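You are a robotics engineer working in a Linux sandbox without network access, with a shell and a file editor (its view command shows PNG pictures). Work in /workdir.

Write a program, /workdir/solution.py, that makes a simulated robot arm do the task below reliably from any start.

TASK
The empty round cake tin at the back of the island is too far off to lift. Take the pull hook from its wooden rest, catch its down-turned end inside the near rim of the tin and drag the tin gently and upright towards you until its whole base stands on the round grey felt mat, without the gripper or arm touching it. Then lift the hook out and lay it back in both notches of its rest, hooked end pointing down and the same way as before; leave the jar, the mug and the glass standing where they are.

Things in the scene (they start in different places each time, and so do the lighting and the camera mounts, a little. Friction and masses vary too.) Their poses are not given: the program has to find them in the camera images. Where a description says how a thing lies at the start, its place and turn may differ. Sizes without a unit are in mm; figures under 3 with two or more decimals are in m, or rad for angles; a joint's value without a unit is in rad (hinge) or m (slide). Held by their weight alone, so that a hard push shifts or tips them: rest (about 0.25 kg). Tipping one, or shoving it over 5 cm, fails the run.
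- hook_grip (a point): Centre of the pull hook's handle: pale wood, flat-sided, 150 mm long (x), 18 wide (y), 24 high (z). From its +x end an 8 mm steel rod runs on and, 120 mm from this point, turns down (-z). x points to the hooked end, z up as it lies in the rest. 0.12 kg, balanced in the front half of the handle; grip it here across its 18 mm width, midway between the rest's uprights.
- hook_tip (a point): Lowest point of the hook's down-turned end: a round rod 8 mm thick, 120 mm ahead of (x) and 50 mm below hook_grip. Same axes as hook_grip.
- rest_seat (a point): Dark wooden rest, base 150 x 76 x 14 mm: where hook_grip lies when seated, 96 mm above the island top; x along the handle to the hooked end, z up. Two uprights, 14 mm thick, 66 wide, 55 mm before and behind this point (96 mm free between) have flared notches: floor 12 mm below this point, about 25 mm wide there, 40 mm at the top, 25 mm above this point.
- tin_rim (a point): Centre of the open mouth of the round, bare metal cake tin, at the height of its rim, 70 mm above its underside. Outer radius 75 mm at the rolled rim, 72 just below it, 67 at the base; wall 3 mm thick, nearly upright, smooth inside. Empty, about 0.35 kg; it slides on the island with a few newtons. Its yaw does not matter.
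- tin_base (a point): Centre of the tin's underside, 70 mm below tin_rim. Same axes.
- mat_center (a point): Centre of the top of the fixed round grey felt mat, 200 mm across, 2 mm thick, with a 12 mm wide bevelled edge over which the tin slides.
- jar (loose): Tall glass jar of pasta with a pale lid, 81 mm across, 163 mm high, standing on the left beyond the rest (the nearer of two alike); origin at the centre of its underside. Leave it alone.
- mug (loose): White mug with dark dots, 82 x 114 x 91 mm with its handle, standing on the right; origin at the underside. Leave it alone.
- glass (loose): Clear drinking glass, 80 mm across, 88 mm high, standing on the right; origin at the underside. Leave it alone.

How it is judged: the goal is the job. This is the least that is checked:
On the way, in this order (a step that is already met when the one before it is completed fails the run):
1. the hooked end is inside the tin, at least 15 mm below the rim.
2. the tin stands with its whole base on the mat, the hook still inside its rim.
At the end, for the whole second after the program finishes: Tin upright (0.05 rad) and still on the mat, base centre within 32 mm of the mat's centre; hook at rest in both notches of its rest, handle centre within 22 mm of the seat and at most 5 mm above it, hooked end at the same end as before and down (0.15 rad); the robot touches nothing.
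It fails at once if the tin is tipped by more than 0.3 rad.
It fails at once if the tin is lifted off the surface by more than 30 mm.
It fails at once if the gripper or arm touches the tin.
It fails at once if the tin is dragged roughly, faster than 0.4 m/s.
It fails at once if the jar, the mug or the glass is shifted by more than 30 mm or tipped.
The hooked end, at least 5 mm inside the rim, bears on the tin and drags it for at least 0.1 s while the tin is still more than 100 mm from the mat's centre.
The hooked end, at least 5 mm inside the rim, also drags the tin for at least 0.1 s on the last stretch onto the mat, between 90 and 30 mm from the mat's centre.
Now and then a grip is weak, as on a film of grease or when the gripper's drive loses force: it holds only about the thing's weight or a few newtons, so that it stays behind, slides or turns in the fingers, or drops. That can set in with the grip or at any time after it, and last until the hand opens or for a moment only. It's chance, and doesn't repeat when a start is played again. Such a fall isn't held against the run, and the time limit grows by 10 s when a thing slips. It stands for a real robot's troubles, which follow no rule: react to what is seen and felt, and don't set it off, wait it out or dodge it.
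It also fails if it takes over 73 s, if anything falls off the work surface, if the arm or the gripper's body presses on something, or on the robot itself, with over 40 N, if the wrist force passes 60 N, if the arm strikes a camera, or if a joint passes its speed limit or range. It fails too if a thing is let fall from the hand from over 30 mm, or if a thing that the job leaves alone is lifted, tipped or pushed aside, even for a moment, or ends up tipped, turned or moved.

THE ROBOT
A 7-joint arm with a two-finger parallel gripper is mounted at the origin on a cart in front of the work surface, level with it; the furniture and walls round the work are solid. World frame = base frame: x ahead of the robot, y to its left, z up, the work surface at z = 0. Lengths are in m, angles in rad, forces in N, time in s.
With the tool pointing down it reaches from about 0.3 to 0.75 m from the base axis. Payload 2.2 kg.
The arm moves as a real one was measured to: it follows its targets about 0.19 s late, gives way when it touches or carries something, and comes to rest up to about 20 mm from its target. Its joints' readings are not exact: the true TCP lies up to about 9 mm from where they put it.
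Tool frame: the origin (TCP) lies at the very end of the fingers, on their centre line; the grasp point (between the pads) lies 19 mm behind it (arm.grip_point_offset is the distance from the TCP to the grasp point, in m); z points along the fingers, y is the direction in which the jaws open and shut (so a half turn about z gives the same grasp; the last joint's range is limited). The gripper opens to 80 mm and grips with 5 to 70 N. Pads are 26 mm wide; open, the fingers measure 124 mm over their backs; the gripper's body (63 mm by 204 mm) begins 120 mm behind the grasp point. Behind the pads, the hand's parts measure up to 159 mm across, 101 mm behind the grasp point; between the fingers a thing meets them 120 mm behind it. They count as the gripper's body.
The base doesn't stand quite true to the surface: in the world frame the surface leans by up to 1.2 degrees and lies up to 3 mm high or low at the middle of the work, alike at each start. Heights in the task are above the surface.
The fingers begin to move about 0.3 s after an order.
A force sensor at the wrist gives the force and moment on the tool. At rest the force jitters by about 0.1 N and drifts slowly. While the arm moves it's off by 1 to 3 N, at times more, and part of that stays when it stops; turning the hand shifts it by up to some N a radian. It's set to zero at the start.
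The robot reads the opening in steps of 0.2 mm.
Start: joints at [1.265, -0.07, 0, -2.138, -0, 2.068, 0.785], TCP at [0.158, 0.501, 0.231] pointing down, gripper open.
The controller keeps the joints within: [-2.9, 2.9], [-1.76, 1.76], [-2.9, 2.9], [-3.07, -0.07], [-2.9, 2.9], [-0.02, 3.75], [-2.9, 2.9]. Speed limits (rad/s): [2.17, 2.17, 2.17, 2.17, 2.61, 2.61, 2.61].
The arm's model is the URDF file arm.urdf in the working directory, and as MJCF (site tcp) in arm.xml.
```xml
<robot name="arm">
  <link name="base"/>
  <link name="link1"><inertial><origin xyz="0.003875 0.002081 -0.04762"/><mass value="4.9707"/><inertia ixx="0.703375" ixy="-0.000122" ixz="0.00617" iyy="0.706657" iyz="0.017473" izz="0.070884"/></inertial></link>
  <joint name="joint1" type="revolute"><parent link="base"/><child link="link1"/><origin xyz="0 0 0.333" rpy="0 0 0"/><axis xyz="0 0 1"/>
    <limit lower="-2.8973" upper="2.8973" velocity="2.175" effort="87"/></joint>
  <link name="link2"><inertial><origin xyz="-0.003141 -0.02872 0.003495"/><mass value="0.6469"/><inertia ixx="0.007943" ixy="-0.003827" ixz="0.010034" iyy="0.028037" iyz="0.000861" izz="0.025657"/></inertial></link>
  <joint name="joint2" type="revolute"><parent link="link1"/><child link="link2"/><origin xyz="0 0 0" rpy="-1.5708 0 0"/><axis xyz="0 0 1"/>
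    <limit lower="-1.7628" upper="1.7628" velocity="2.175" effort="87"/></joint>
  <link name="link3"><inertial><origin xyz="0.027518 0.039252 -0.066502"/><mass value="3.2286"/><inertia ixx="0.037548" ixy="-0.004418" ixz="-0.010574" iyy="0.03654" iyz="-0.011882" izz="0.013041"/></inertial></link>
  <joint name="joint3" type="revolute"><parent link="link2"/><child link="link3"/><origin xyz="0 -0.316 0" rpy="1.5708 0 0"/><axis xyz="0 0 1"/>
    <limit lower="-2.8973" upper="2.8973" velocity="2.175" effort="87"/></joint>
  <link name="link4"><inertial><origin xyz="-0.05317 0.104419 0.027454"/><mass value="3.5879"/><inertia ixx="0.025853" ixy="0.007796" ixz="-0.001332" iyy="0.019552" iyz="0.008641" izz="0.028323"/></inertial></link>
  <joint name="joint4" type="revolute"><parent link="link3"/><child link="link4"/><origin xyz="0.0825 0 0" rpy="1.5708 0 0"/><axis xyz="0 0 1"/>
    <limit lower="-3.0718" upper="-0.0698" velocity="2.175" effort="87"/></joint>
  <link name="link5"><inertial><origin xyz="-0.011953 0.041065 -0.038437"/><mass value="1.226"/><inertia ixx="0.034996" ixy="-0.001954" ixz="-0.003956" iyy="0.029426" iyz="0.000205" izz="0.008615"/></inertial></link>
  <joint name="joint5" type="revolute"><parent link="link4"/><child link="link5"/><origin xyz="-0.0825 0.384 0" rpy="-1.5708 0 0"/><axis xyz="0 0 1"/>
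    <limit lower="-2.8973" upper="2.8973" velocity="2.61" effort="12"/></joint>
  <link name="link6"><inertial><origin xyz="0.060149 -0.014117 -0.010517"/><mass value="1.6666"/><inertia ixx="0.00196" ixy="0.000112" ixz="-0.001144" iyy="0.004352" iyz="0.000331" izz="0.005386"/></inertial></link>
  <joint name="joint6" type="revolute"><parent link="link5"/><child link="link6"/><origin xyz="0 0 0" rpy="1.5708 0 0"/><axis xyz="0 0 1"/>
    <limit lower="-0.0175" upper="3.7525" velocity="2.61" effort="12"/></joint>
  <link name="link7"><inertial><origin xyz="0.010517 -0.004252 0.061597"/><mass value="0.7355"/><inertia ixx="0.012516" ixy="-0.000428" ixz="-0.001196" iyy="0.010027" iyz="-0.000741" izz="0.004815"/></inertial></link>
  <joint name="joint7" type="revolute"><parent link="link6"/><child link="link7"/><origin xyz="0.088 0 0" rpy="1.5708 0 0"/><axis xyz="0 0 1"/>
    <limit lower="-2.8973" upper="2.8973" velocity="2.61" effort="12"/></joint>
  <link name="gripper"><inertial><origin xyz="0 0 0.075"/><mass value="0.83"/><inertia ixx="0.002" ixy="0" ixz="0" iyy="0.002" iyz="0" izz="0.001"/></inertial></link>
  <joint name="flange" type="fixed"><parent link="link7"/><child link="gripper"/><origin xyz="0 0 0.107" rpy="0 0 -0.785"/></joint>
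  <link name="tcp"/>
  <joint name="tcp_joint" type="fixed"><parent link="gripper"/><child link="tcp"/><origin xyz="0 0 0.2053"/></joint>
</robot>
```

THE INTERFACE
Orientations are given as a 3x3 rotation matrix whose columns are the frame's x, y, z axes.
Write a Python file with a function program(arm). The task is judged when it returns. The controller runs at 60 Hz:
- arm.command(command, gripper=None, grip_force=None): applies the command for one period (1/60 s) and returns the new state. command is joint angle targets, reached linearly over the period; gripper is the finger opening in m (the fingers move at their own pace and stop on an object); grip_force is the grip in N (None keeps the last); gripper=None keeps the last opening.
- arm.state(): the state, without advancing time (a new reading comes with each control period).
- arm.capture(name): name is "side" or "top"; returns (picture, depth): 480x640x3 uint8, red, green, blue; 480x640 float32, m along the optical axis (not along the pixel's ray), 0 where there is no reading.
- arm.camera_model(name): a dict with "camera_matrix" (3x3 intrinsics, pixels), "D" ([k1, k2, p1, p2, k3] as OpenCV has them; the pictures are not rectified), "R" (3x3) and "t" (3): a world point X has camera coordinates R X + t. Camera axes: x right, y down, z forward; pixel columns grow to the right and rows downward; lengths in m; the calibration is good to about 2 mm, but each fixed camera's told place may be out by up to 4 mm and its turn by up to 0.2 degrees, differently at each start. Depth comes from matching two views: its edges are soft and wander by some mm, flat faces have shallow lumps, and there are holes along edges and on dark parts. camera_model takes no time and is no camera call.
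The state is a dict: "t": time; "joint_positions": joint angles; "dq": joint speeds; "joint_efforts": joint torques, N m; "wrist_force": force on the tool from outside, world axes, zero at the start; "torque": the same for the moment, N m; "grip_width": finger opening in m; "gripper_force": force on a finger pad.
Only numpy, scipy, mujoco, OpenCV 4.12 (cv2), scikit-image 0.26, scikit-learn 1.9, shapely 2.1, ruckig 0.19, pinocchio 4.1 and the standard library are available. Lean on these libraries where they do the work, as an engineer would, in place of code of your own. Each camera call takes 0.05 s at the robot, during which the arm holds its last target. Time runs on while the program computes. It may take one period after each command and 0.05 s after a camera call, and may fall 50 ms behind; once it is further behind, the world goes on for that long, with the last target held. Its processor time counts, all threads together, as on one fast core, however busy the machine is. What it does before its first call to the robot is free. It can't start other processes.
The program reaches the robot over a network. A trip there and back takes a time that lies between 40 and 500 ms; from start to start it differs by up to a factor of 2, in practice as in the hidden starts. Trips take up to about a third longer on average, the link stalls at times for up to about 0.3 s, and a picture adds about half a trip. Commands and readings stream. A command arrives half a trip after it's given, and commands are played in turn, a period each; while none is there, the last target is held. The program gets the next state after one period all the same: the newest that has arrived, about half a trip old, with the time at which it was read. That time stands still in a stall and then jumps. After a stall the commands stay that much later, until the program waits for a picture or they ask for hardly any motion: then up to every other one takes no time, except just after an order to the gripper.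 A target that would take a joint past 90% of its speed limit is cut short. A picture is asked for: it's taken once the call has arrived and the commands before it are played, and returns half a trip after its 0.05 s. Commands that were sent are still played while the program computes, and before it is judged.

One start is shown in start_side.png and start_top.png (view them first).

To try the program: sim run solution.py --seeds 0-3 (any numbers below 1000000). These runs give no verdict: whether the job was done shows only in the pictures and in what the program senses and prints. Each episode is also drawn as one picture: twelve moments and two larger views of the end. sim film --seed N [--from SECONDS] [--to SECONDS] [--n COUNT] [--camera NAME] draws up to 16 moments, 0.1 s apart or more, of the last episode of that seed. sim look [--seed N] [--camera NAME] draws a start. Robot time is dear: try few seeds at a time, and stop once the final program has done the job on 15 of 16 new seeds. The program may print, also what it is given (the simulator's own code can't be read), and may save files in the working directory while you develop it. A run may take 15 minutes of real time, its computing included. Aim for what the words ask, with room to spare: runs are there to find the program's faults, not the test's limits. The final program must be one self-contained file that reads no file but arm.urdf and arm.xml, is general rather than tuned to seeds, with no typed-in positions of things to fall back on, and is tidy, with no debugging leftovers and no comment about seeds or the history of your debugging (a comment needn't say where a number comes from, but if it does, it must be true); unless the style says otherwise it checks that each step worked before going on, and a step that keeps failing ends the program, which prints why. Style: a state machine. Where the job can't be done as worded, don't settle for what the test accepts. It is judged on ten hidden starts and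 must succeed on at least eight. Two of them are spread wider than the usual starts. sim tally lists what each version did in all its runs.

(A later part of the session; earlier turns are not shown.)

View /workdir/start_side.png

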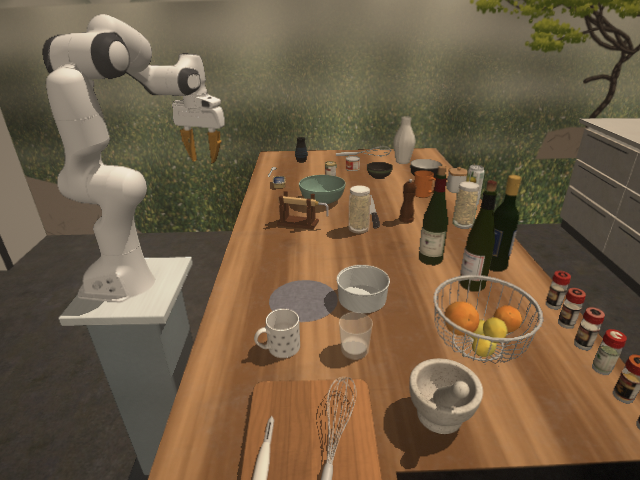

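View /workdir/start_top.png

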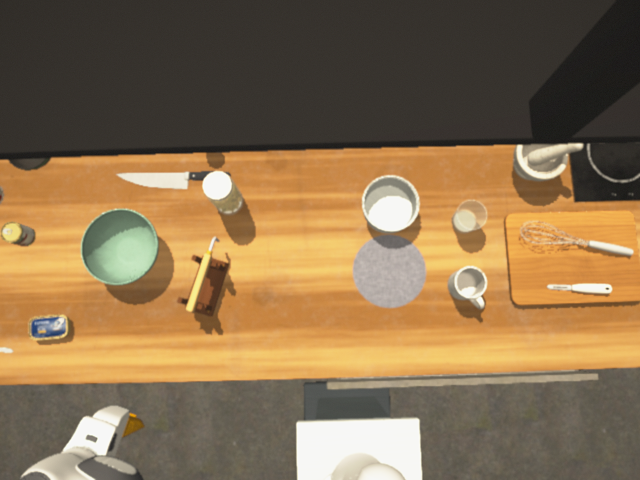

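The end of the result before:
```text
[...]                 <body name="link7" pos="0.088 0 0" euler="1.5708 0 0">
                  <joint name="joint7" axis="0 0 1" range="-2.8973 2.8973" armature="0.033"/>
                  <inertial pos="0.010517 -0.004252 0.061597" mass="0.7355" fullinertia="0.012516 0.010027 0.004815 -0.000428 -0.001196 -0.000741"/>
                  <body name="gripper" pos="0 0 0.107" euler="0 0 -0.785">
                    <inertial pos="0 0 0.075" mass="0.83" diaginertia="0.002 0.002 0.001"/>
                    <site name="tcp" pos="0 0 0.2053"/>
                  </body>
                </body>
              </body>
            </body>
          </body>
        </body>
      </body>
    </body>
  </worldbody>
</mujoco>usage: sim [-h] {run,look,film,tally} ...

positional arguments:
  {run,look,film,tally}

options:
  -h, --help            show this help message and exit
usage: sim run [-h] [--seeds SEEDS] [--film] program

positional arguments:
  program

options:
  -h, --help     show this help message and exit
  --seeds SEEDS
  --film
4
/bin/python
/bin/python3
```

```bash
cd /workdir; mkdir -p data; cat > cap.py <<'E'
import numpy as np, pickle, time, os
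def program(arm):
    out={}
    s=arm.state(); print(s, arm.grip_point_offset, [a for a in dir(arm) if not a.startswith('_')])
    for n in ('top','side'):
        out[n]=[arm.capture(n) for _ in range(3)]
        out[n+'_m']=arm.camera_model(n)
        print(arm.state()['t'])
    print(out['top_m'],out['side_m'])
    k=len(os.listdir('data'))
    pickle.dump(out,open('data/c%d_%d.pkl'%(k,os.getpid()),'wb'))
E
time sim run cap.py --seeds 0-1; ls data pics; sim look --help; sim film --help
```

```text
seed 0: ran (2.02 s)
  peaks (forces smoothed over 0.04 s; joint_speed as a share of its limit): {'wrist_N': 0.03, 'joint_speed': 0.0}
  printed:
    {'t': 0.0, 'joint_positions': array([ 1.26499867e+00, -6.57460897e-02,  2.05305231e-06, -2.13747871e+00,
           -3.13169359e-07,  2.06803373e+00,  7.85002448e-01]), 'dq': array([-6.37621798e-04,  6.65544738e-05, -4.85650630e-04,  6.50121734e-05,
            1.33204675e-04,  8.25756776e-04, -6.71302780e-05]), 'joint_efforts': array([  0.1706641 , -29.08347778,   0.13303471,  22.86489636,
             0.56551469,   2.45392443,  -0.07391287]), 'wrist_force': array([0., 0., 0.]), 'torque': array([-0.00177949, -0.00115104, -0.00267663]), 'gripper_force': 0.0, 'grip_width': 0.080445} 0.0189 ['PlanningError', 'camera_model', 'capture', 'command', 'grip_point_offset', 'state']
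    0.3583
    0.7083
    {'camera_matrix': array([[517.36608679,   0.        , 327.23244404],
           [  0.        , 517.36608679, 245.13378619],
           [  0.        ,   0.        ,   1.        ]]), 'D': array([-0.04078046,  0.        ,  0.        ,  0.        ,  0.        ]), 'R': array([[ 0.00408794, -0.9999269 , -0.01137928],
           [-0.98622421, -0.00214965, -0.16540005],
           [ 0.1653635 ,  0.01189867, -0.98616091]]), 't': array([0.08535079, 0.61622498, 1.29625462])} {'camera_matrix': array([[418.48883177,   0.        , 320.40294029],
           [  0.        , 418.48883177, 240.41515809],
           [  0.        ,   0.        ,   1.        ]]), 'D': array([-0.03318809,  0.        ,  0.        ,  0.        ,  0.        ]), 'R': array([[ 0.99876202, -0.048864  , -0.00931343],
           [-0.0312518 , -0.47071835, -0.88172987],
           [ 0.03870085,  0.88092936, -0.4716627 ]]), 't': array([-0.58828439,  0.12461596,  1.27093448])}
seed 1: ran (2.08 s)
  peaks (forces smoothed over 0.04 s; joint_speed as a share of its limit): {'wrist_N': 0.03, 'joint_speed': 0.0}
  printed:
    {'t': 0.0, 'joint_positions': array([ 1.26500015e+00, -6.57447303e-02, -1.56502311e-08, -2.13748018e+00,
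            1.05866720e-07,  2.06803765e+00,  7.84999516e-01]), 'dq': array([-0.00054889,  0.00029191,  0.00067207,  0.00058997,  0.00020938,
            0.00036515,  0.00010672]), 'joint_efforts': array([  0.17166335, -29.07604242,   0.13660915,  22.87374732,
             0.57213801,   2.45678013,  -0.07402929]), 'wrist_force': array([0., 0., 0.]), 'torque': array([ 0.00264132, -0.00604323,  0.00178795]), 'gripper_force': 0.0, 'grip_width': 0.080445} 0.0189 ['PlanningError', 'camera_model', 'capture', 'command', 'grip_point_offset', 'state']
    0.375
    0.7583
    {'camera_matrix': array([[517.36608679,   0.        , 327.23244404],
           [  0.        , 517.36608679, 245.13378619],
           [  0.        ,   0.        ,   1.        ]]), 'D': array([-0.04078046,  0.        ,  0.        ,  0.        ,  0.        ]), 'R': array([[-0.01921695, -0.99977948, -0.00846789],
           [-0.98983928,  0.02021797, -0.14074602],
           [ 0.14088619,  0.00567715, -0.99000952]]), 't': array([0.07909444, 0.58406104, 1.30837843])} {'camera_matrix': array([[418.48883177,   0.        , 320.40294029],
           [  0.        , 418.48883177, 240.41515809],
           [  0.        ,   0.        ,   1.        ]]), 'D': array([-0.03318809,  0.        ,  0.        ,  0.        ,  0.        ]), 'R': array([[ 9.99568752e-01, -2.93567941e-02,  6.98849375e-04],
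           [-1.40620286e-02, -4.99418981e-01, -8.66246466e-01],
           [ 2.57792378e-02,  8.65863072e-01, -4.99616424e-01]]), 't': array([-0.59166727,  0.09590892,  1.28812184])}
2 run
data:
c0_934.pkl
c1_935.pkl

pics:
usage: sim look [-h] [--seed SEED] [--camera CAMERA]

options:
  -h, --help       show this help message and exit
  --seed SEED
  --camera CAMERA
usage: sim film [-h] [--seed SEED] [--from START] [--to STOP] [--n N]
                [--camera CAMERA]

options:
  -h, --help       show this help message and exit
  --seed SEED
  --from START
  --to STOP
  --n N
  --camera CAMERA

real	0m6.296s
user	0m0.022s
sys	0m0.000s
```

```bash
cd /workdir; sed -i "s/; print(s, arm.*$//; /print(out/d; /print(arm.state/d" cap.py; sim run cap.py --seeds 2-11 | grep seed; ls -lt data pics; 
cat > v.py <<'E'
import pickle,glob,cv2,numpy as np
fs=sorted(glob.glob('data/c*.pkl'),key=lambda f:int(f.split('/c')[1].split('_')[0]))
D=[pickle.load(open(f,'rb')) for f in fs]
ims=[d['top'][0][0][100:400,60:560,::-1] for d in D]
cv2.imwrite('m.png',np.vstack([np.hstack(ims[i:i+3]) for i in range(0,12,3)]))
E
python v.py
```

View /workdir/m.png

```text
seed 2: ran (1.97 s)
seed 3: ran (2.01 s)
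seed 4: ran (2.13 s)
seed 5: ran (2.3 s)
seed 6: ran (2.15 s)
seed 7: ran (2.15 s)
seed 8: ran (2.0 s)
seed 9: ran (2.01 s)
seed 10: ran (1.99 s)
seed 11: ran (2.14 s)
data:
total 151248
-rw-r--r-- 1 agent agent 12903914 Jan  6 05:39 c11_1052.pkl
-rw-r--r-- 1 agent agent 12903914 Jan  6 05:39 c10_1049.pkl
-rw-r--r-- 1 agent agent 12903914 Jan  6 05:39 c9_1028.pkl
-rw-r--r-- 1 agent agent 12903914 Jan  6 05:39 c8_1031.pkl
-rw-r--r-- 1 agent agent 12903914 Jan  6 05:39 c7_1020.pkl
-rw-r--r-- 1 agent agent 12903914 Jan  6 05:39 c6_1017.pkl
-rw-r--r-- 1 agent agent 12903914 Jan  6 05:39 c5_985.pkl
-rw-r--r-- 1 agent agent 12903914 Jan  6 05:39 c4_988.pkl
-rw-r--r-- 1 agent agent 12903914 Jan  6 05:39 c3_986.pkl
-rw-r--r-- 1 agent agent 12903914 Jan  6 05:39 c2_987.pkl
-rw-r--r-- 1 agent agent 12903914 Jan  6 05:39 c1_935.pkl
-rw-r--r-- 1 agent agent 12903914 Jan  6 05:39 c0_934.pkl

pics:
total 0
```

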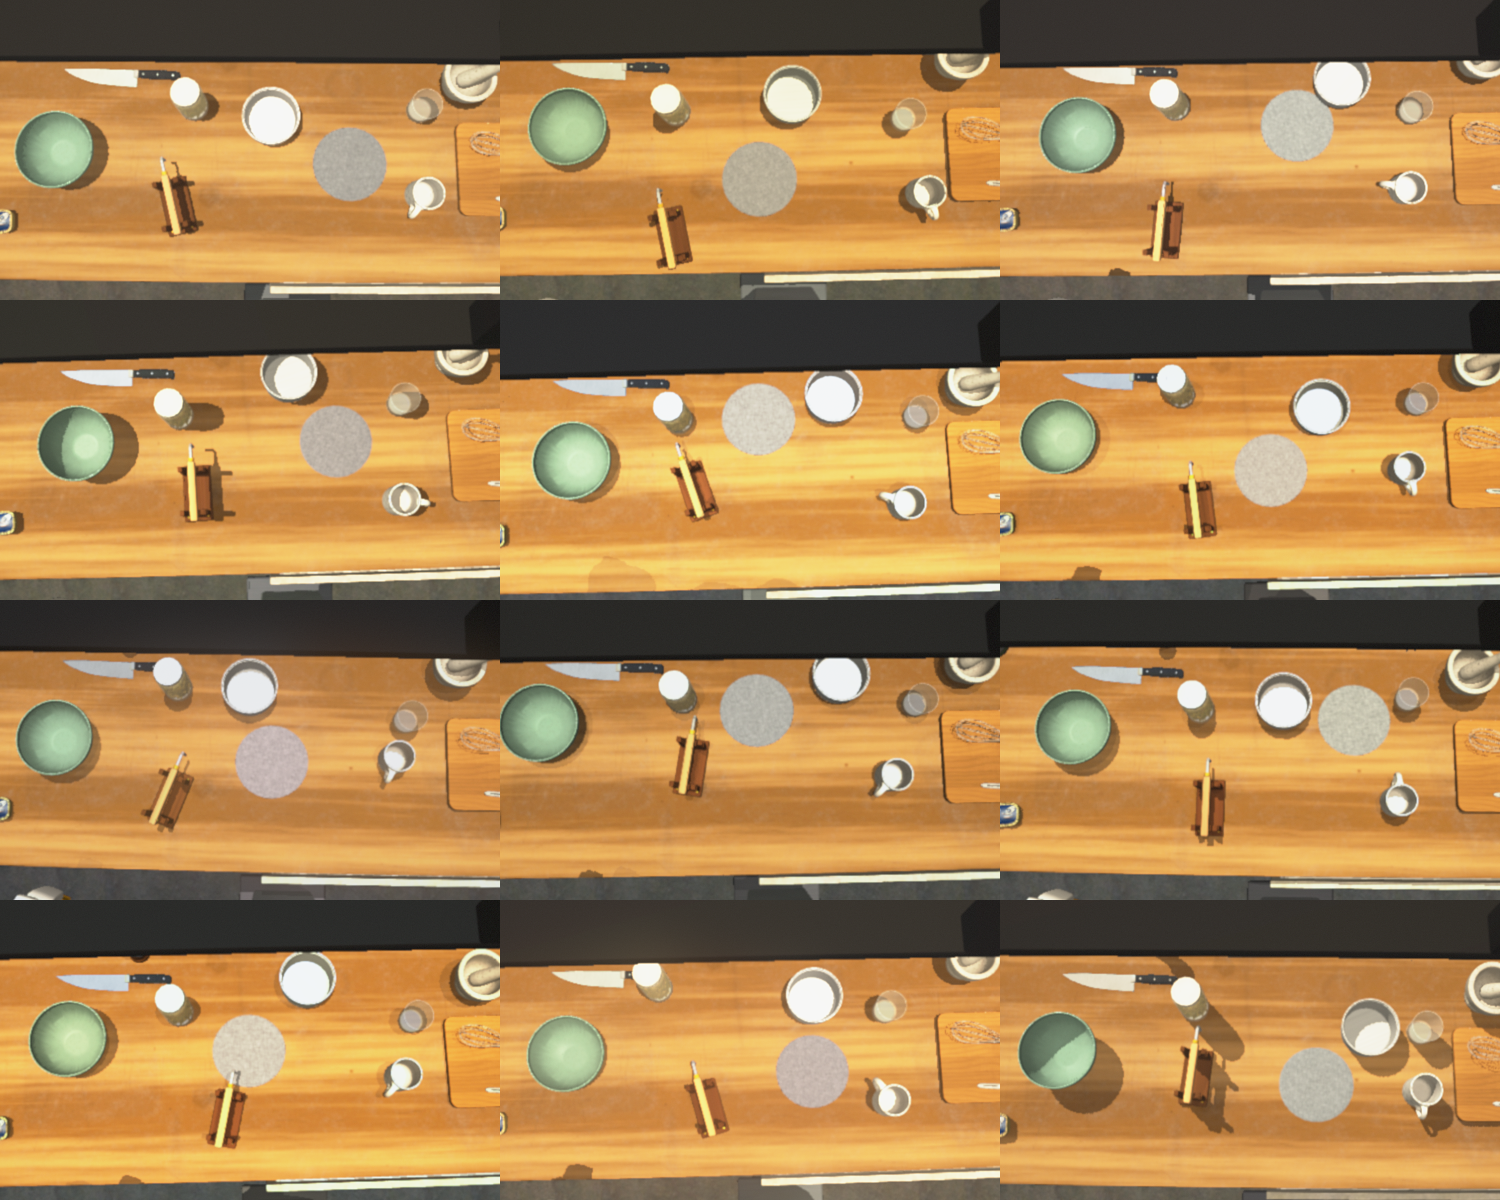

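```bash
cd /workdir; cat > u.py <<'E'
import pickle,glob,cv2,numpy as np
fs=sorted(glob.glob('data/c*.pkl'),key=lambda f:int(f.split('/c')[1].split('_')[0]))
def load(i): return pickle.load(open(fs[i],'rb'))
def cloud(dep,m):
    v,u=np.mgrid[:480,:640]
    n=cv2.undistortPoints(np.stack([u,v],-1).reshape(-1,1,2).astype(np.float64),m['camera_matrix'],m['D']).reshape(480,640,2)
    P=np.dstack([n,np.ones((480,640))])*dep[...,None]
    return (P-m['t'])@m['R']
def hm(z,lo,hi,valid):
    im=cv2.applyColorMap(np.clip((z-lo)/(hi-lo)*255,0,255).astype(np.uint8),cv2.COLORMAP_TURBO); im[~valid]=0; return im
E
cat > v.py <<'E'
from u import *
d=load(0)
rows=[]
for n,sl in (('top',np.s_[140:360,170:520]),('side',np.s_[160:380,150:500])):
    im,dep=d[n][0]; P=cloud(dep,d[n+'_m']); print(-d[n+'_m']['R'].T@d[n+'_m']['t'])
    rows.append(np.hstack([cv2.resize(x[sl],None,fx=2.6,fy=2.6,interpolation=cv2.INTER_NEAREST) for x in (im[...,::-1],hm(P[...,2],-.02,.14,dep>0))]))
    a,b=d[n][0][1][sl],d[n][1][1][sl]; k=(a>0)&(b>0); print(np.percentile(abs(a-b)[k],[50,90,99]), np.std(d[n][0][0].astype(float)-d[n][1][0]))
cv2.imwrite('m.png',np.vstack(rows))
E
python v.py
```

View /workdir/m.png

```text
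[0.39303388 0.07124551 1.38121051]
[0.00285542 0.00784011 0.01608078] 1.116268182468547
[ 0.54226433 -1.08969041  0.70385107]
[0.00407529 0.01701329 0.04585274] 0.8499555353399815
```

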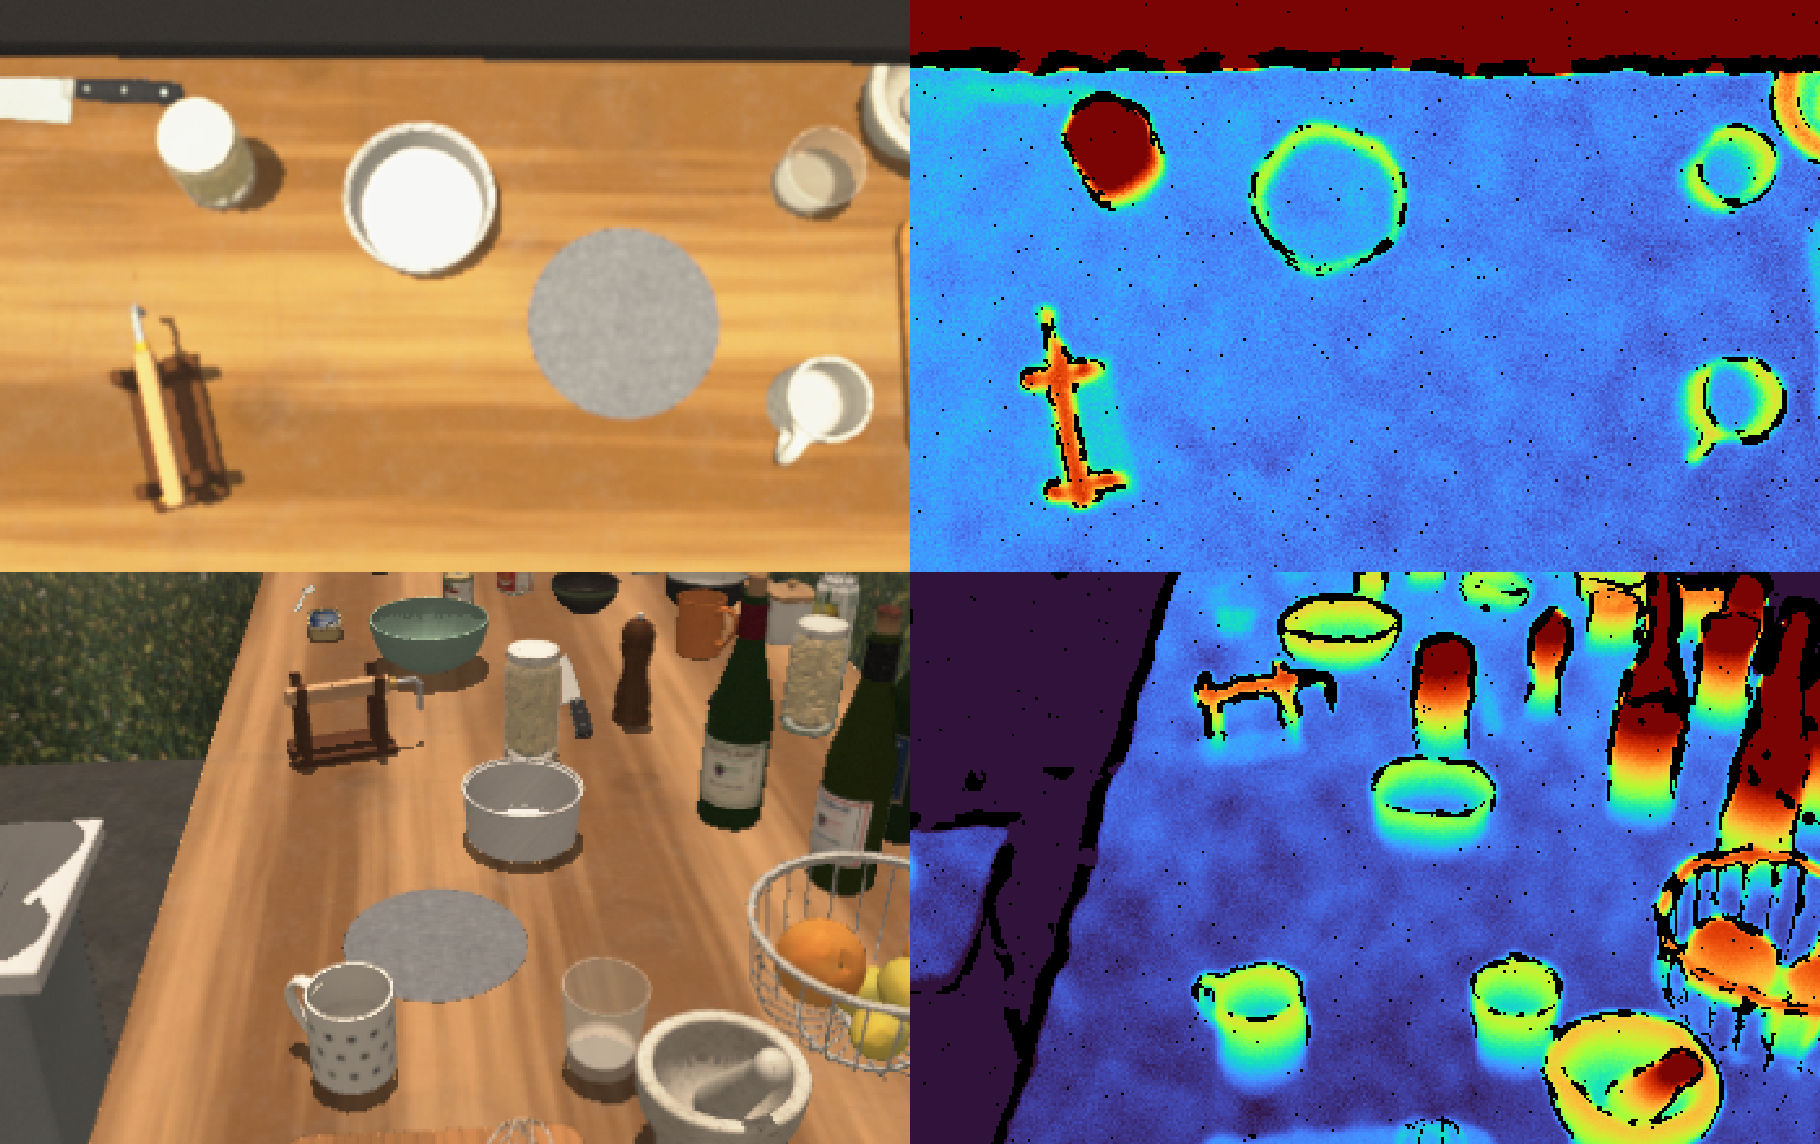

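```bash
cd /workdir; cat > v.py <<'E'
from u import *
for i in range(12):
  d=load(i); o=[]
  for n in ('top','side'):
    dep=d[n][0][1]; P=cloud(dep,d[n+'_m'])[dep>0]
    if n=='top' and i<2:
        H=P[(P[:,2]>.4)&(P[:,0]>.45)]; print('hood',np.percentile(H,[0.5,5,50,95],axis=0).round(3).tolist())
    Q=P[(P[:,0]>.33)&(P[:,0]<.8)&(abs(P[:,1])<.45)&(abs(P[:,2])<.03)]
    k=np.ones(len(Q),bool);A=np.c_[Q[:,0]-.55,Q[:,1],np.ones(len(Q))]
    for _ in range(5):
        c=np.linalg.lstsq(A[k],Q[k,2],rcond=None)[0]; r=Q[:,2]-A@c; k=abs(r)<2.2*r[k].std()
    o+=[c.round(4),r[k].std().round(4)]
  print(i,*o)
# orthophoto
rows=[]
for i in range(12):
  d=load(i); m=d['top_m']
  X,Y=np.meshgrid(np.arange(.68,.30,-.001),np.arange(.45,.1,-.001),indexing='ij')
  W=np.dstack([X,Y,np.full_like(X,.108)]).reshape(-1,3)
  uv=cv2.projectPoints(W,cv2.Rodrigues(m['R'])[0],m['t'],m['camera_matrix'],m['D'])[0].reshape(*X.shape,2).astype(np.float32)
  rows.append(cv2.remap(d['top'][0][0],uv[...,0],uv[...,1],cv2.INTER_CUBIC)[...,::-1])
cv2.imwrite('m.png',np.vstack([np.hstack(rows[i:i+4]) for i in range(0,12,4)]))
ims=[cv2.resize(load(i)['side'][0][0][160:380,210:490,::-1],None,fx=1.6,fy=1.6) for i in range(12)]
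cv2.imwrite('m2.png',np.vstack([np.hstack(ims[i:i+4]) for i in range(0,12,4)]))
E
python v.py
```

View /workdir/m.png

View /workdir/m2.png

```text
hood [[0.552, -0.221, 0.893], [0.556, -0.17, 0.92], [0.629, 0.086, 0.925], [0.707, 0.363, 0.93]]
0 [0.0117 0.0126 0.0062] 0.0032 [ 0.0055  0.0147 -0.0055] 0.0024
hood [[0.548, -0.233, 0.892], [0.551, -0.172, 0.915], [0.619, 0.076, 0.92], [0.695, 0.343, 0.962]]
1 [ 0.0086  0.0162 -0.0034] 0.0032 [0.007  0.0134 0.0029] 0.0024
2 [ 0.0123  0.011  -0.0023] 0.0035 [ 0.0131  0.0098 -0.0057] 0.0024
3 [ 0.013   0.0147 -0.0045] 0.0033 [ 0.0161  0.0187 -0.0023] 0.0023
4 [ 0.01    0.0137 -0.0038] 0.0032 [ 0.01    0.0154 -0.0022] 0.0027
5 [ 0.0107  0.0135 -0.0031] 0.0034 [ 0.0113  0.0148 -0.0032] 0.0024
6 [0.0114 0.0123 0.0066] 0.0034 [ 0.0142  0.0153 -0.0041] 0.0022
7 [0.0164 0.0145 0.0046] 0.0032 [ 0.0174  0.0117 -0.0032] 0.0025
8 [ 0.0116  0.0133 -0.0023] 0.0033 [0.0106 0.0181 0.0004] 0.0023
9 [0.009  0.0147 0.0037] 0.0032 [0.0076 0.011  0.0008] 0.0024
10 [ 0.0093  0.016  -0.0045] 0.0035 [ 0.008   0.0151 -0.0034] 0.0025
11 [0.0064 0.0127 0.0019] 0.0032 [ 0.012   0.0155 -0.0009] 0.0024
```

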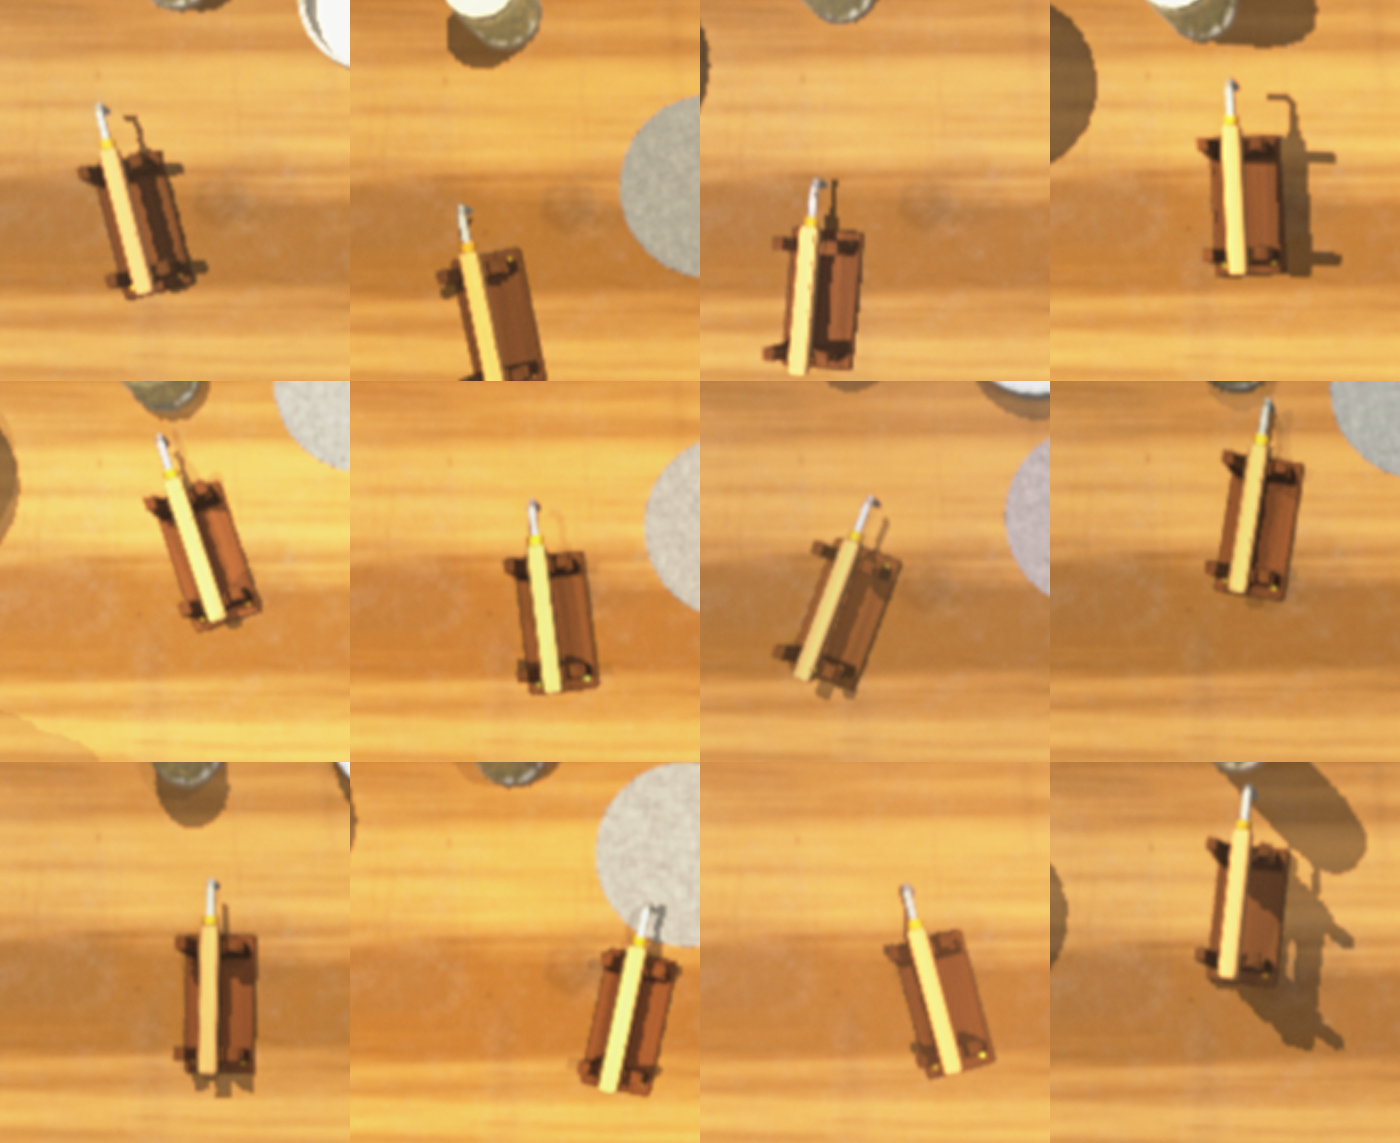

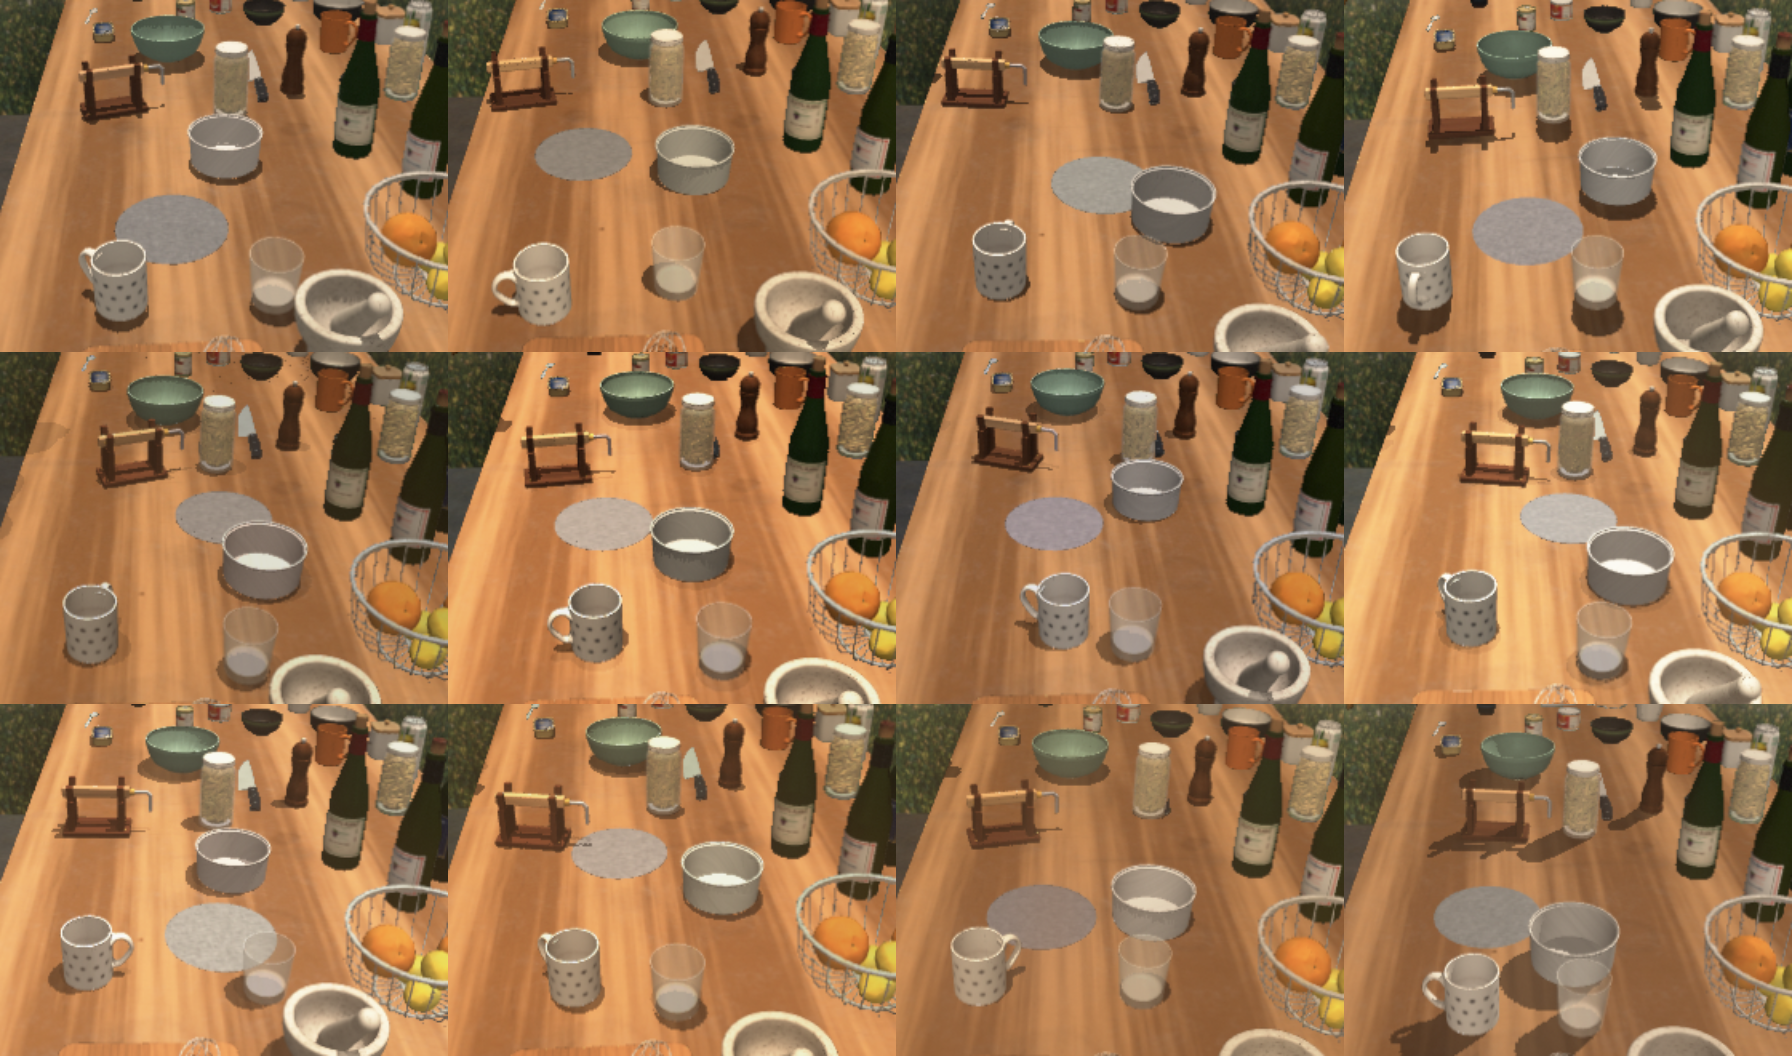

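```bash
cd /workdir; cat > v.py <<'E'
from u import *
for i in (0,4,5,6,11):
  d=load(i); m=d['top_m']; im=d['top'][0][0]
  P=cloud(d['top'][0][1],m); h=P[...,2]-(.0108*(P[...,0]-.55)+.014*P[...,1])
  k=(h>.095)&(h<.125)&(P[...,0]<.6)&(P[...,0]>.3)&(abs(P[...,1]-.27)<.15)&(im[...,1]>150)&(im[...,2]<150)
  t=(abs(h)<.01)&(P[...,0]<.7)&(P[...,0]>.35)&(abs(P[...,1]-.27)<.15)&(im[...,0]>170)
  hsv=cv2.cvtColor(im,cv2.COLOR_RGB2HSV_FULL)
  print(i,'handle',np.percentile(im[k],[20,50,80],axis=0).tolist(),np.percentile(hsv[k],[20,50,80],axis=0).tolist())
  print(i,'table',np.percentile(im[t],[5,50,95],axis=0).tolist(),np.percentile(hsv[t],[5,50,95],axis=0).tolist())
rows=[]
for i in (0,4,6,11):
  d=load(i); r=[]
  for n,sl in (('top',np.s_[200:370,180:300]),('side',np.s_[170:255,250:370])):
    im=d[n][0][0]; hsv=cv2.cvtColor(im,cv2.COLOR_RGB2HSV_FULL)
    r.append(np.hstack([im[sl][...,::-1],hm(hsv[sl][...,0].astype(float),10,45,np.ones(im[sl].shape[:2],bool))]))
  rows.append(np.vstack(r))
cv2.imwrite('m.png',cv2.resize(np.vstack([np.hstack(rows[:2]),np.hstack(rows[2:])]),None,fx=3,fy=3,interpolation=cv2.INTER_NEAREST))
E
python v.py
```

View /workdir/m.png

```text
0 handle [[247.0, 217.0, 129.0], [247.0, 228.0, 141.0], [248.0, 229.20000000000002, 144.0]] [[31.0, 107.0, 247.0], [35.0, 109.0, 247.0], [35.0, 123.0, 248.0]]
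0 table [[186.0, 126.0, 63.0], [220.0, 158.0, 86.0], [240.0, 190.0, 106.0]] [[21.0, 141.0, 186.0], [23.0, 154.0, 220.0], [27.0, 170.0, 240.0]]
4 handle [[237.6, 208.20000000000002, 118.80000000000001], [245.0, 232.0, 137.0], [246.0, 240.0, 146.0]] [[33.2, 103.0, 237.6], [38.0, 112.0, 245.0], [40.0, 127.60000000000001, 246.0]]
4 table [[213.0, 142.0, 64.0], [233.0, 174.0, 89.0], [245.0, 216.0, 123.0]] [[21.0, 126.0, 213.0], [25.0, 158.0, 233.0], [33.0, 179.0, 245.0]]
5 handle [[240.8, 230.0, 130.8], [241.0, 237.0, 141.0], [242.0, 239.0, 145.0]] [[38.800000000000004, 102.0, 240.8], [41.0, 106.0, 241.0], [42.0, 116.20000000000002, 242.0]]
5 table [[204.0, 131.0, 58.0], [228.0, 164.0, 81.0], [242.0, 202.0, 175.0]] [[21.0, 41.0, 204.0], [24.0, 164.0, 228.0], [30.0, 184.0, 242.0]]
6 handle [[228.2, 189.0, 113.2], [235.0, 209.0, 126.0], [235.0, 215.0, 130.0]] [[28.0, 114.0, 228.2], [32.0, 118.0, 235.0], [35.0, 129.0, 235.0]]
6 table [[181.0, 122.0, 61.0], [212.0, 150.0, 85.0], [235.0, 182.0, 107.0]] [[21.0, 137.0, 181.0], [22.0, 151.0, 212.0], [25.0, 170.0, 235.0]]
11 handle [[247.0, 211.0, 120.0], [247.0, 232.0, 140.0], [248.0, 235.0, 144.0]] [[30.0, 106.0, 247.0], [36.0, 112.0, 247.0], [38.0, 132.0, 248.0]]
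11 table [[183.0, 122.0, 60.0], [211.0, 146.0, 78.0], [237.0, 183.0, 103.0]] [[21.0, 143.0, 183.0], [22.0, 159.0, 211.0], [26.0, 173.0, 237.0]]
```

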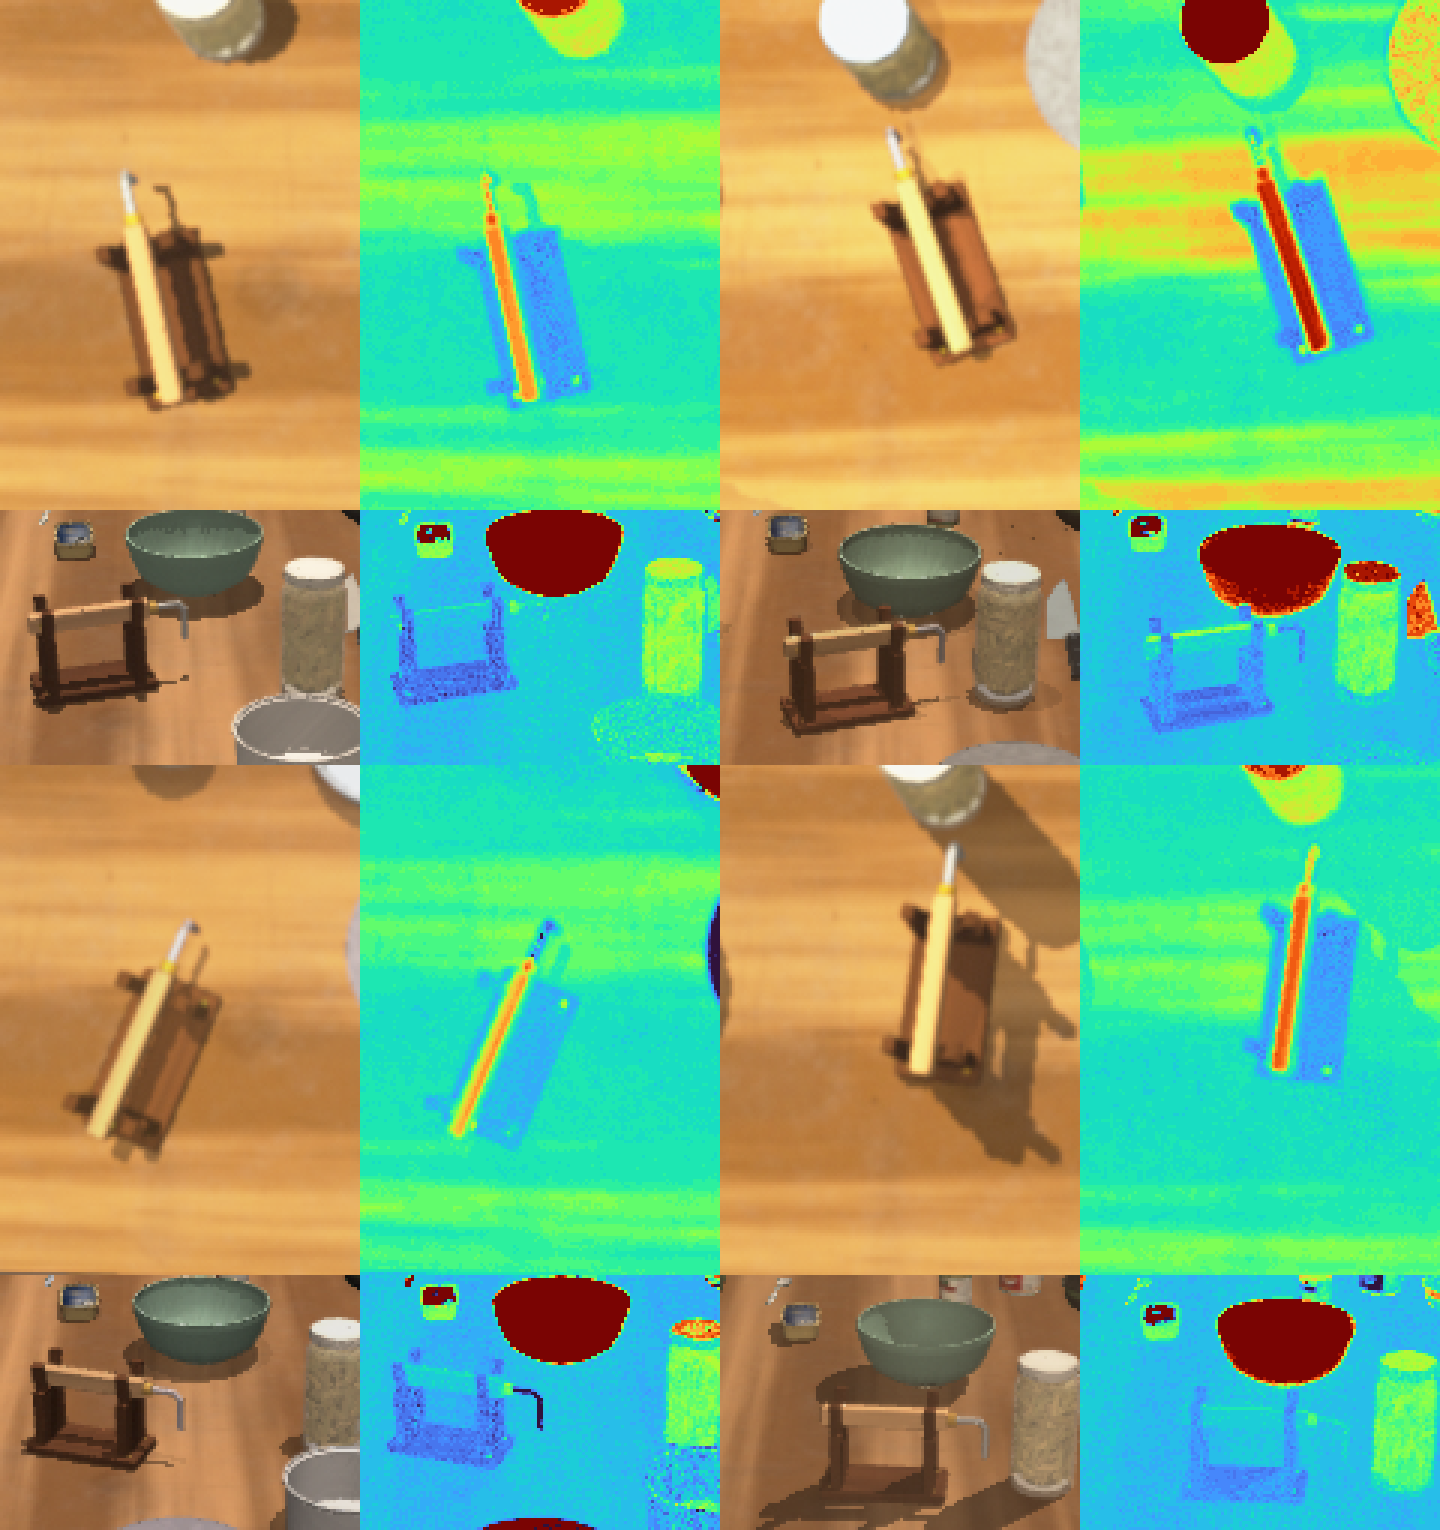

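```bash
cd /workdir; cat > base.py <<'E'
import cv2, mujoco, numpy as np
from scipy import ndimage, optimize
from scipy.spatial.transform import Rotation
cv2.setNumThreads(1)
DT=1/60
def rot(axis,a): return Rotation.from_euler(axis,a).as_matrix()
def pose(p,R=np.eye(3)):
    T=np.eye(4);T[:3,:3]=R;T[:3,3]=p;return T
def apply(T,p): return np.asarray(p)@T[:3,:3].T+T[:3,3]
inv=np.linalg.inv
class Camera:
    def __init__(s,m):
        s.K,s.D=m['camera_matrix'],m['D']; s.T=pose(m['t'],m['R'])
        v,u=np.mgrid[:480,:640].astype(np.float32)
        n=cv2.undistortPoints(np.dstack([u,v]).reshape(-1,1,2),s.K,s.D).reshape(480,640,2)
        s.rays=np.dstack([n,np.ones_like(u)])
    def cloud(s,dep):
        P=apply(inv(s.T).astype(np.float32),s.rays*dep[...,None]); P[dep<=0]=np.nan; return P
    def project(s,P):
        C=apply(s.T,P); n=C[...,:2]/C[...,2:]; r2=(n*n).sum(-1,keepdims=True)
        return n*(1+s.D[0]*r2+s.D[1]*r2*r2)*s.K[[0,1],[0,1]]+s.K[:2,2]
def sample(im,uv):
    uv=uv.astype(np.float32); return cv2.remap(im,uv,None,cv2.INTER_LINEAR)
def plane(P):
    P=P[::3,::3].reshape(-1,3); Q=P[(P[:,0]>.33)&(P[:,0]<.8)&(abs(P[:,1])<.45)&(abs(P[:,2])<.03)].astype(float)
    k=np.ones(len(Q),bool);A=np.c_[Q[:,:2],np.ones(len(Q))]
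    for _ in range(5):
        c=np.linalg.lstsq(A[k],Q[k,2],rcond=None)[0]; r=Q[:,2]-A@c; k=abs(r)<2.2*r[k].std()
    return c
def plane_pose(c): return pose([0,0,c[2]],Rotation.from_rotvec([c[1],-c[0],0]).as_matrix())
G=.002
GX,GY=np.meshgrid(np.arange(.28,.95,G),np.arange(-.45,.55,G),indexing='ij')
def ortho(cam,im,z): return sample(im,cam.project(np.dstack([GX,GY,np.full_like(GX,z)])))
def sat(im):
    f=im.astype(np.float32)+1; return 1-f.min(2)/f.max(2)
def disc(r0,r1,R):
    n=int(R/G)+1; y,x=np.mgrid[-n:n+1,-n:n+1]*G; r=np.hypot(x,y); k=((r>=r0)&(r<r1)).astype(np.float32); return k/k.sum()
def find_mat(cam,im,P):
    f=np.where(np.abs(P[...,2])>.02,0,np.clip((.33-sat(im))*10,-1,1)).astype(np.float32)
    s=cv2.filter2D(ortho(cam,f,.001),-1,disc(.075,.1,.12)+.5*disc(0,.075,.12)-disc(.1,.118,.12))
    i=np.unravel_index(s.argmax(),s.shape); return np.array([GX[i],GY[i]]),s[i]
def find_tin(clouds,greys):
    acc=0
    for P,g in zip(clouds,greys):
        Q=P[(P[...,2]>.025)&(P[...,2]<.08)&g]
        H=np.histogram2d(Q[:,0],Q[:,1],[np.r_[GX[:,0],GX[-1,0]+G]-G/2,np.r_[GY[0],GY[0,-1]+G]-G/2])[0].astype(np.float32)
        acc=acc+(cv2.GaussianBlur(H,(0,0),1.5)>.08).astype(np.float32)
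    s=cv2.filter2D(acc,-1,disc(.063,.077,.1)-disc(0,.05,.1)-.5*disc(.085,.1,.1))
    s[abs(GY)>.33]=0
    i=np.unravel_index(s.argmax(),s.shape); return np.array([GX[i],GY[i]]),s[i]
def find_hook0(cam,im,P):
    m=(P[...,2]>.07)&(P[...,2]<.135)&(P[...,0]<.68)&(P[...,1]>0)&(P[...,1]<.48)
    m=cv2.dilate(m.astype(np.uint8),np.ones((5,5)))>0
    m&=(im[...,1]>185)&(sat(im)>.3)
    o=ortho(cam,m.astype(np.float32),.105)>.5
    l,n=ndimage.label(o); k=l==1+np.argmax(np.bincount(l.ravel())[1:])
    Q=np.c_[GX[k],GY[k]]; c=Q.mean(0); d=np.linalg.svd(Q-c,full_matrices=False)[2][0]; d*=np.sign(d[0])
    return c-d*.004,np.arctan2(d[1],d[0])
class Kin:
    def __init__(s):
        s.m=mujoco.MjModel.from_xml_path('arm.xml'); s.d=mujoco.MjData(s.m); s.J=np.zeros((6,7))
    def fk(s,q):
        s.d.qpos[:]=q; mujoco.mj_kinematics(s.m,s.d); return pose(s.d.site_xpos[0],s.d.site_xmat[0].reshape(3,3))
    def ik(s,T,q,n=3):
        q=q.copy()
        for _ in range(n):
            C=s.fk(q); mujoco.mj_comPos(s.m,s.d); mujoco.mj_jacSite(s.m,s.d,s.J[:3],s.J[3:],0)
            e=np.r_[T[:3,3]-C[:3,3],cv2.Rodrigues(T[:3,:3]@C[:3,:3].T)[0].ravel()]
            z=np.zeros(7); z[2]=-.02*q[2]
            q+=z+s.J.T@np.linalg.solve(s.J@s.J.T+1e-5*np.eye(6),e-s.J@z)
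        return q
DOWN=np.diag([1.,-1,-1])
E
cat > v.py <<'E'
from u import load
from base import *
import time
for i in range(12):
  d=load(i); t=time.time(); C={};P={}
  for n in ('top','side'):
    c=C[n]=Camera(d[n+'_m']); c.T=c.T@plane_pose(plane(c.cloud(d[n][0][1]))); P[n]=c.cloud(d[n][0][1])
  g=[sat(d[n][0][0])<.4 for n in C]
  print(i,*[np.round(x,3) for n in C for x in find_mat(C[n],d[n][0][0],P[n])],'tin',*[np.round(x,3) for k in ([0],[1],[0,1]) for x in find_tin([list(P.values())[j] for j in k],[g[j] for j in k])],*[np.round(x,3) for x in find_hook0(C['top'],d['top'][0][0],P['top'])],round(time.time()-t,2))
E
python v.py
```

```text
0 [ 0.574 -0.132] 2.366 [ 0.572 -0.128] 2.145 tin [0.696 0.08 ] 0.862 [0.69  0.086] 0.899 [0.694 0.082] 1.637 [0.461 0.325] 0.246 0.25
1 [0.502 0.092] 2.361 [0.508 0.076] 2.286 tin [0.72 0.  ] 0.933 [ 0.724 -0.012] 0.887 [ 0.722 -0.004] 1.567 [0.354 0.32 ] 0.199 0.23
2 [ 0.66  -0.004] 2.275 [ 0.662 -0.002] 1.819 tin [ 0.776 -0.126] 0.588 [ 0.776 -0.118] 0.865 [ 0.776 -0.124] 1.361 [0.38 0.35] -0.091 0.23
3 [ 0.614 -0.112] 2.375 [ 0.612 -0.108] 2.254 tin [0.796 0.014] 0.58 [0.796 0.02 ] 0.844 [0.796 0.016] 1.372 [0.486 0.27 ] 0.062 0.22
4 [0.704 0.088] 2.378 [0.708 0.086] 1.834 tin [ 0.754 -0.114] 0.753 [ 0.758 -0.112] 0.868 [ 0.756 -0.114] 1.606 [0.516 0.259] 0.32 0.22
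5 [0.548 0.066] 2.366 [0.546 0.07 ] 2.208 tin [ 0.712 -0.076] 0.86 [ 0.708 -0.066] 0.889 [ 0.71  -0.072] 1.623 [0.443 0.258] 0.116 0.21
6 [0.558 0.054] 2.376 [0.56  0.062] 2.328 tin [0.752 0.118] 0.875 [0.756 0.128] 0.869 [0.754 0.122] 1.582 [0.453 0.324] -0.353 0.21
7 [0.696 0.078] 2.372 [0.692 0.08 ] 2.087 tin [ 0.782 -0.146] 0.534 [ 0.78  -0.138] 0.857 [ 0.78  -0.142] 1.345 [0.545 0.254] -0.155 0.21
8 [ 0.69  -0.146] 2.379 [ 0.682 -0.148] 1.969 tin [0.73  0.048] 0.899 [0.718 0.05 ] 0.904 [0.726 0.048] 1.583 [0.446 0.245] -0.017 0.21
9 [0.606 0.116] 2.341 [0.608 0.106] 2.3 tin [ 0.788 -0.048] 0.8 [ 0.792 -0.052] 0.891 [ 0.792 -0.05 ] 1.615 [0.423 0.18 ] -0.206 0.21
10 [ 0.536 -0.068] 2.369 [ 0.534 -0.06 ] 2.079 tin [ 0.738 -0.078] 0.931 [ 0.732 -0.066] 0.887 [ 0.734 -0.072] 1.608 [0.446 0.218] 0.245 0.21
11 [ 0.524 -0.052] 2.379 [ 0.53 -0.05] 2.088 tin [ 0.67 -0.19] 0.851 [ 0.676 -0.184] 0.802 [ 0.672 -0.188] 1.573 [0.543 0.267] -0.099 0.21
```

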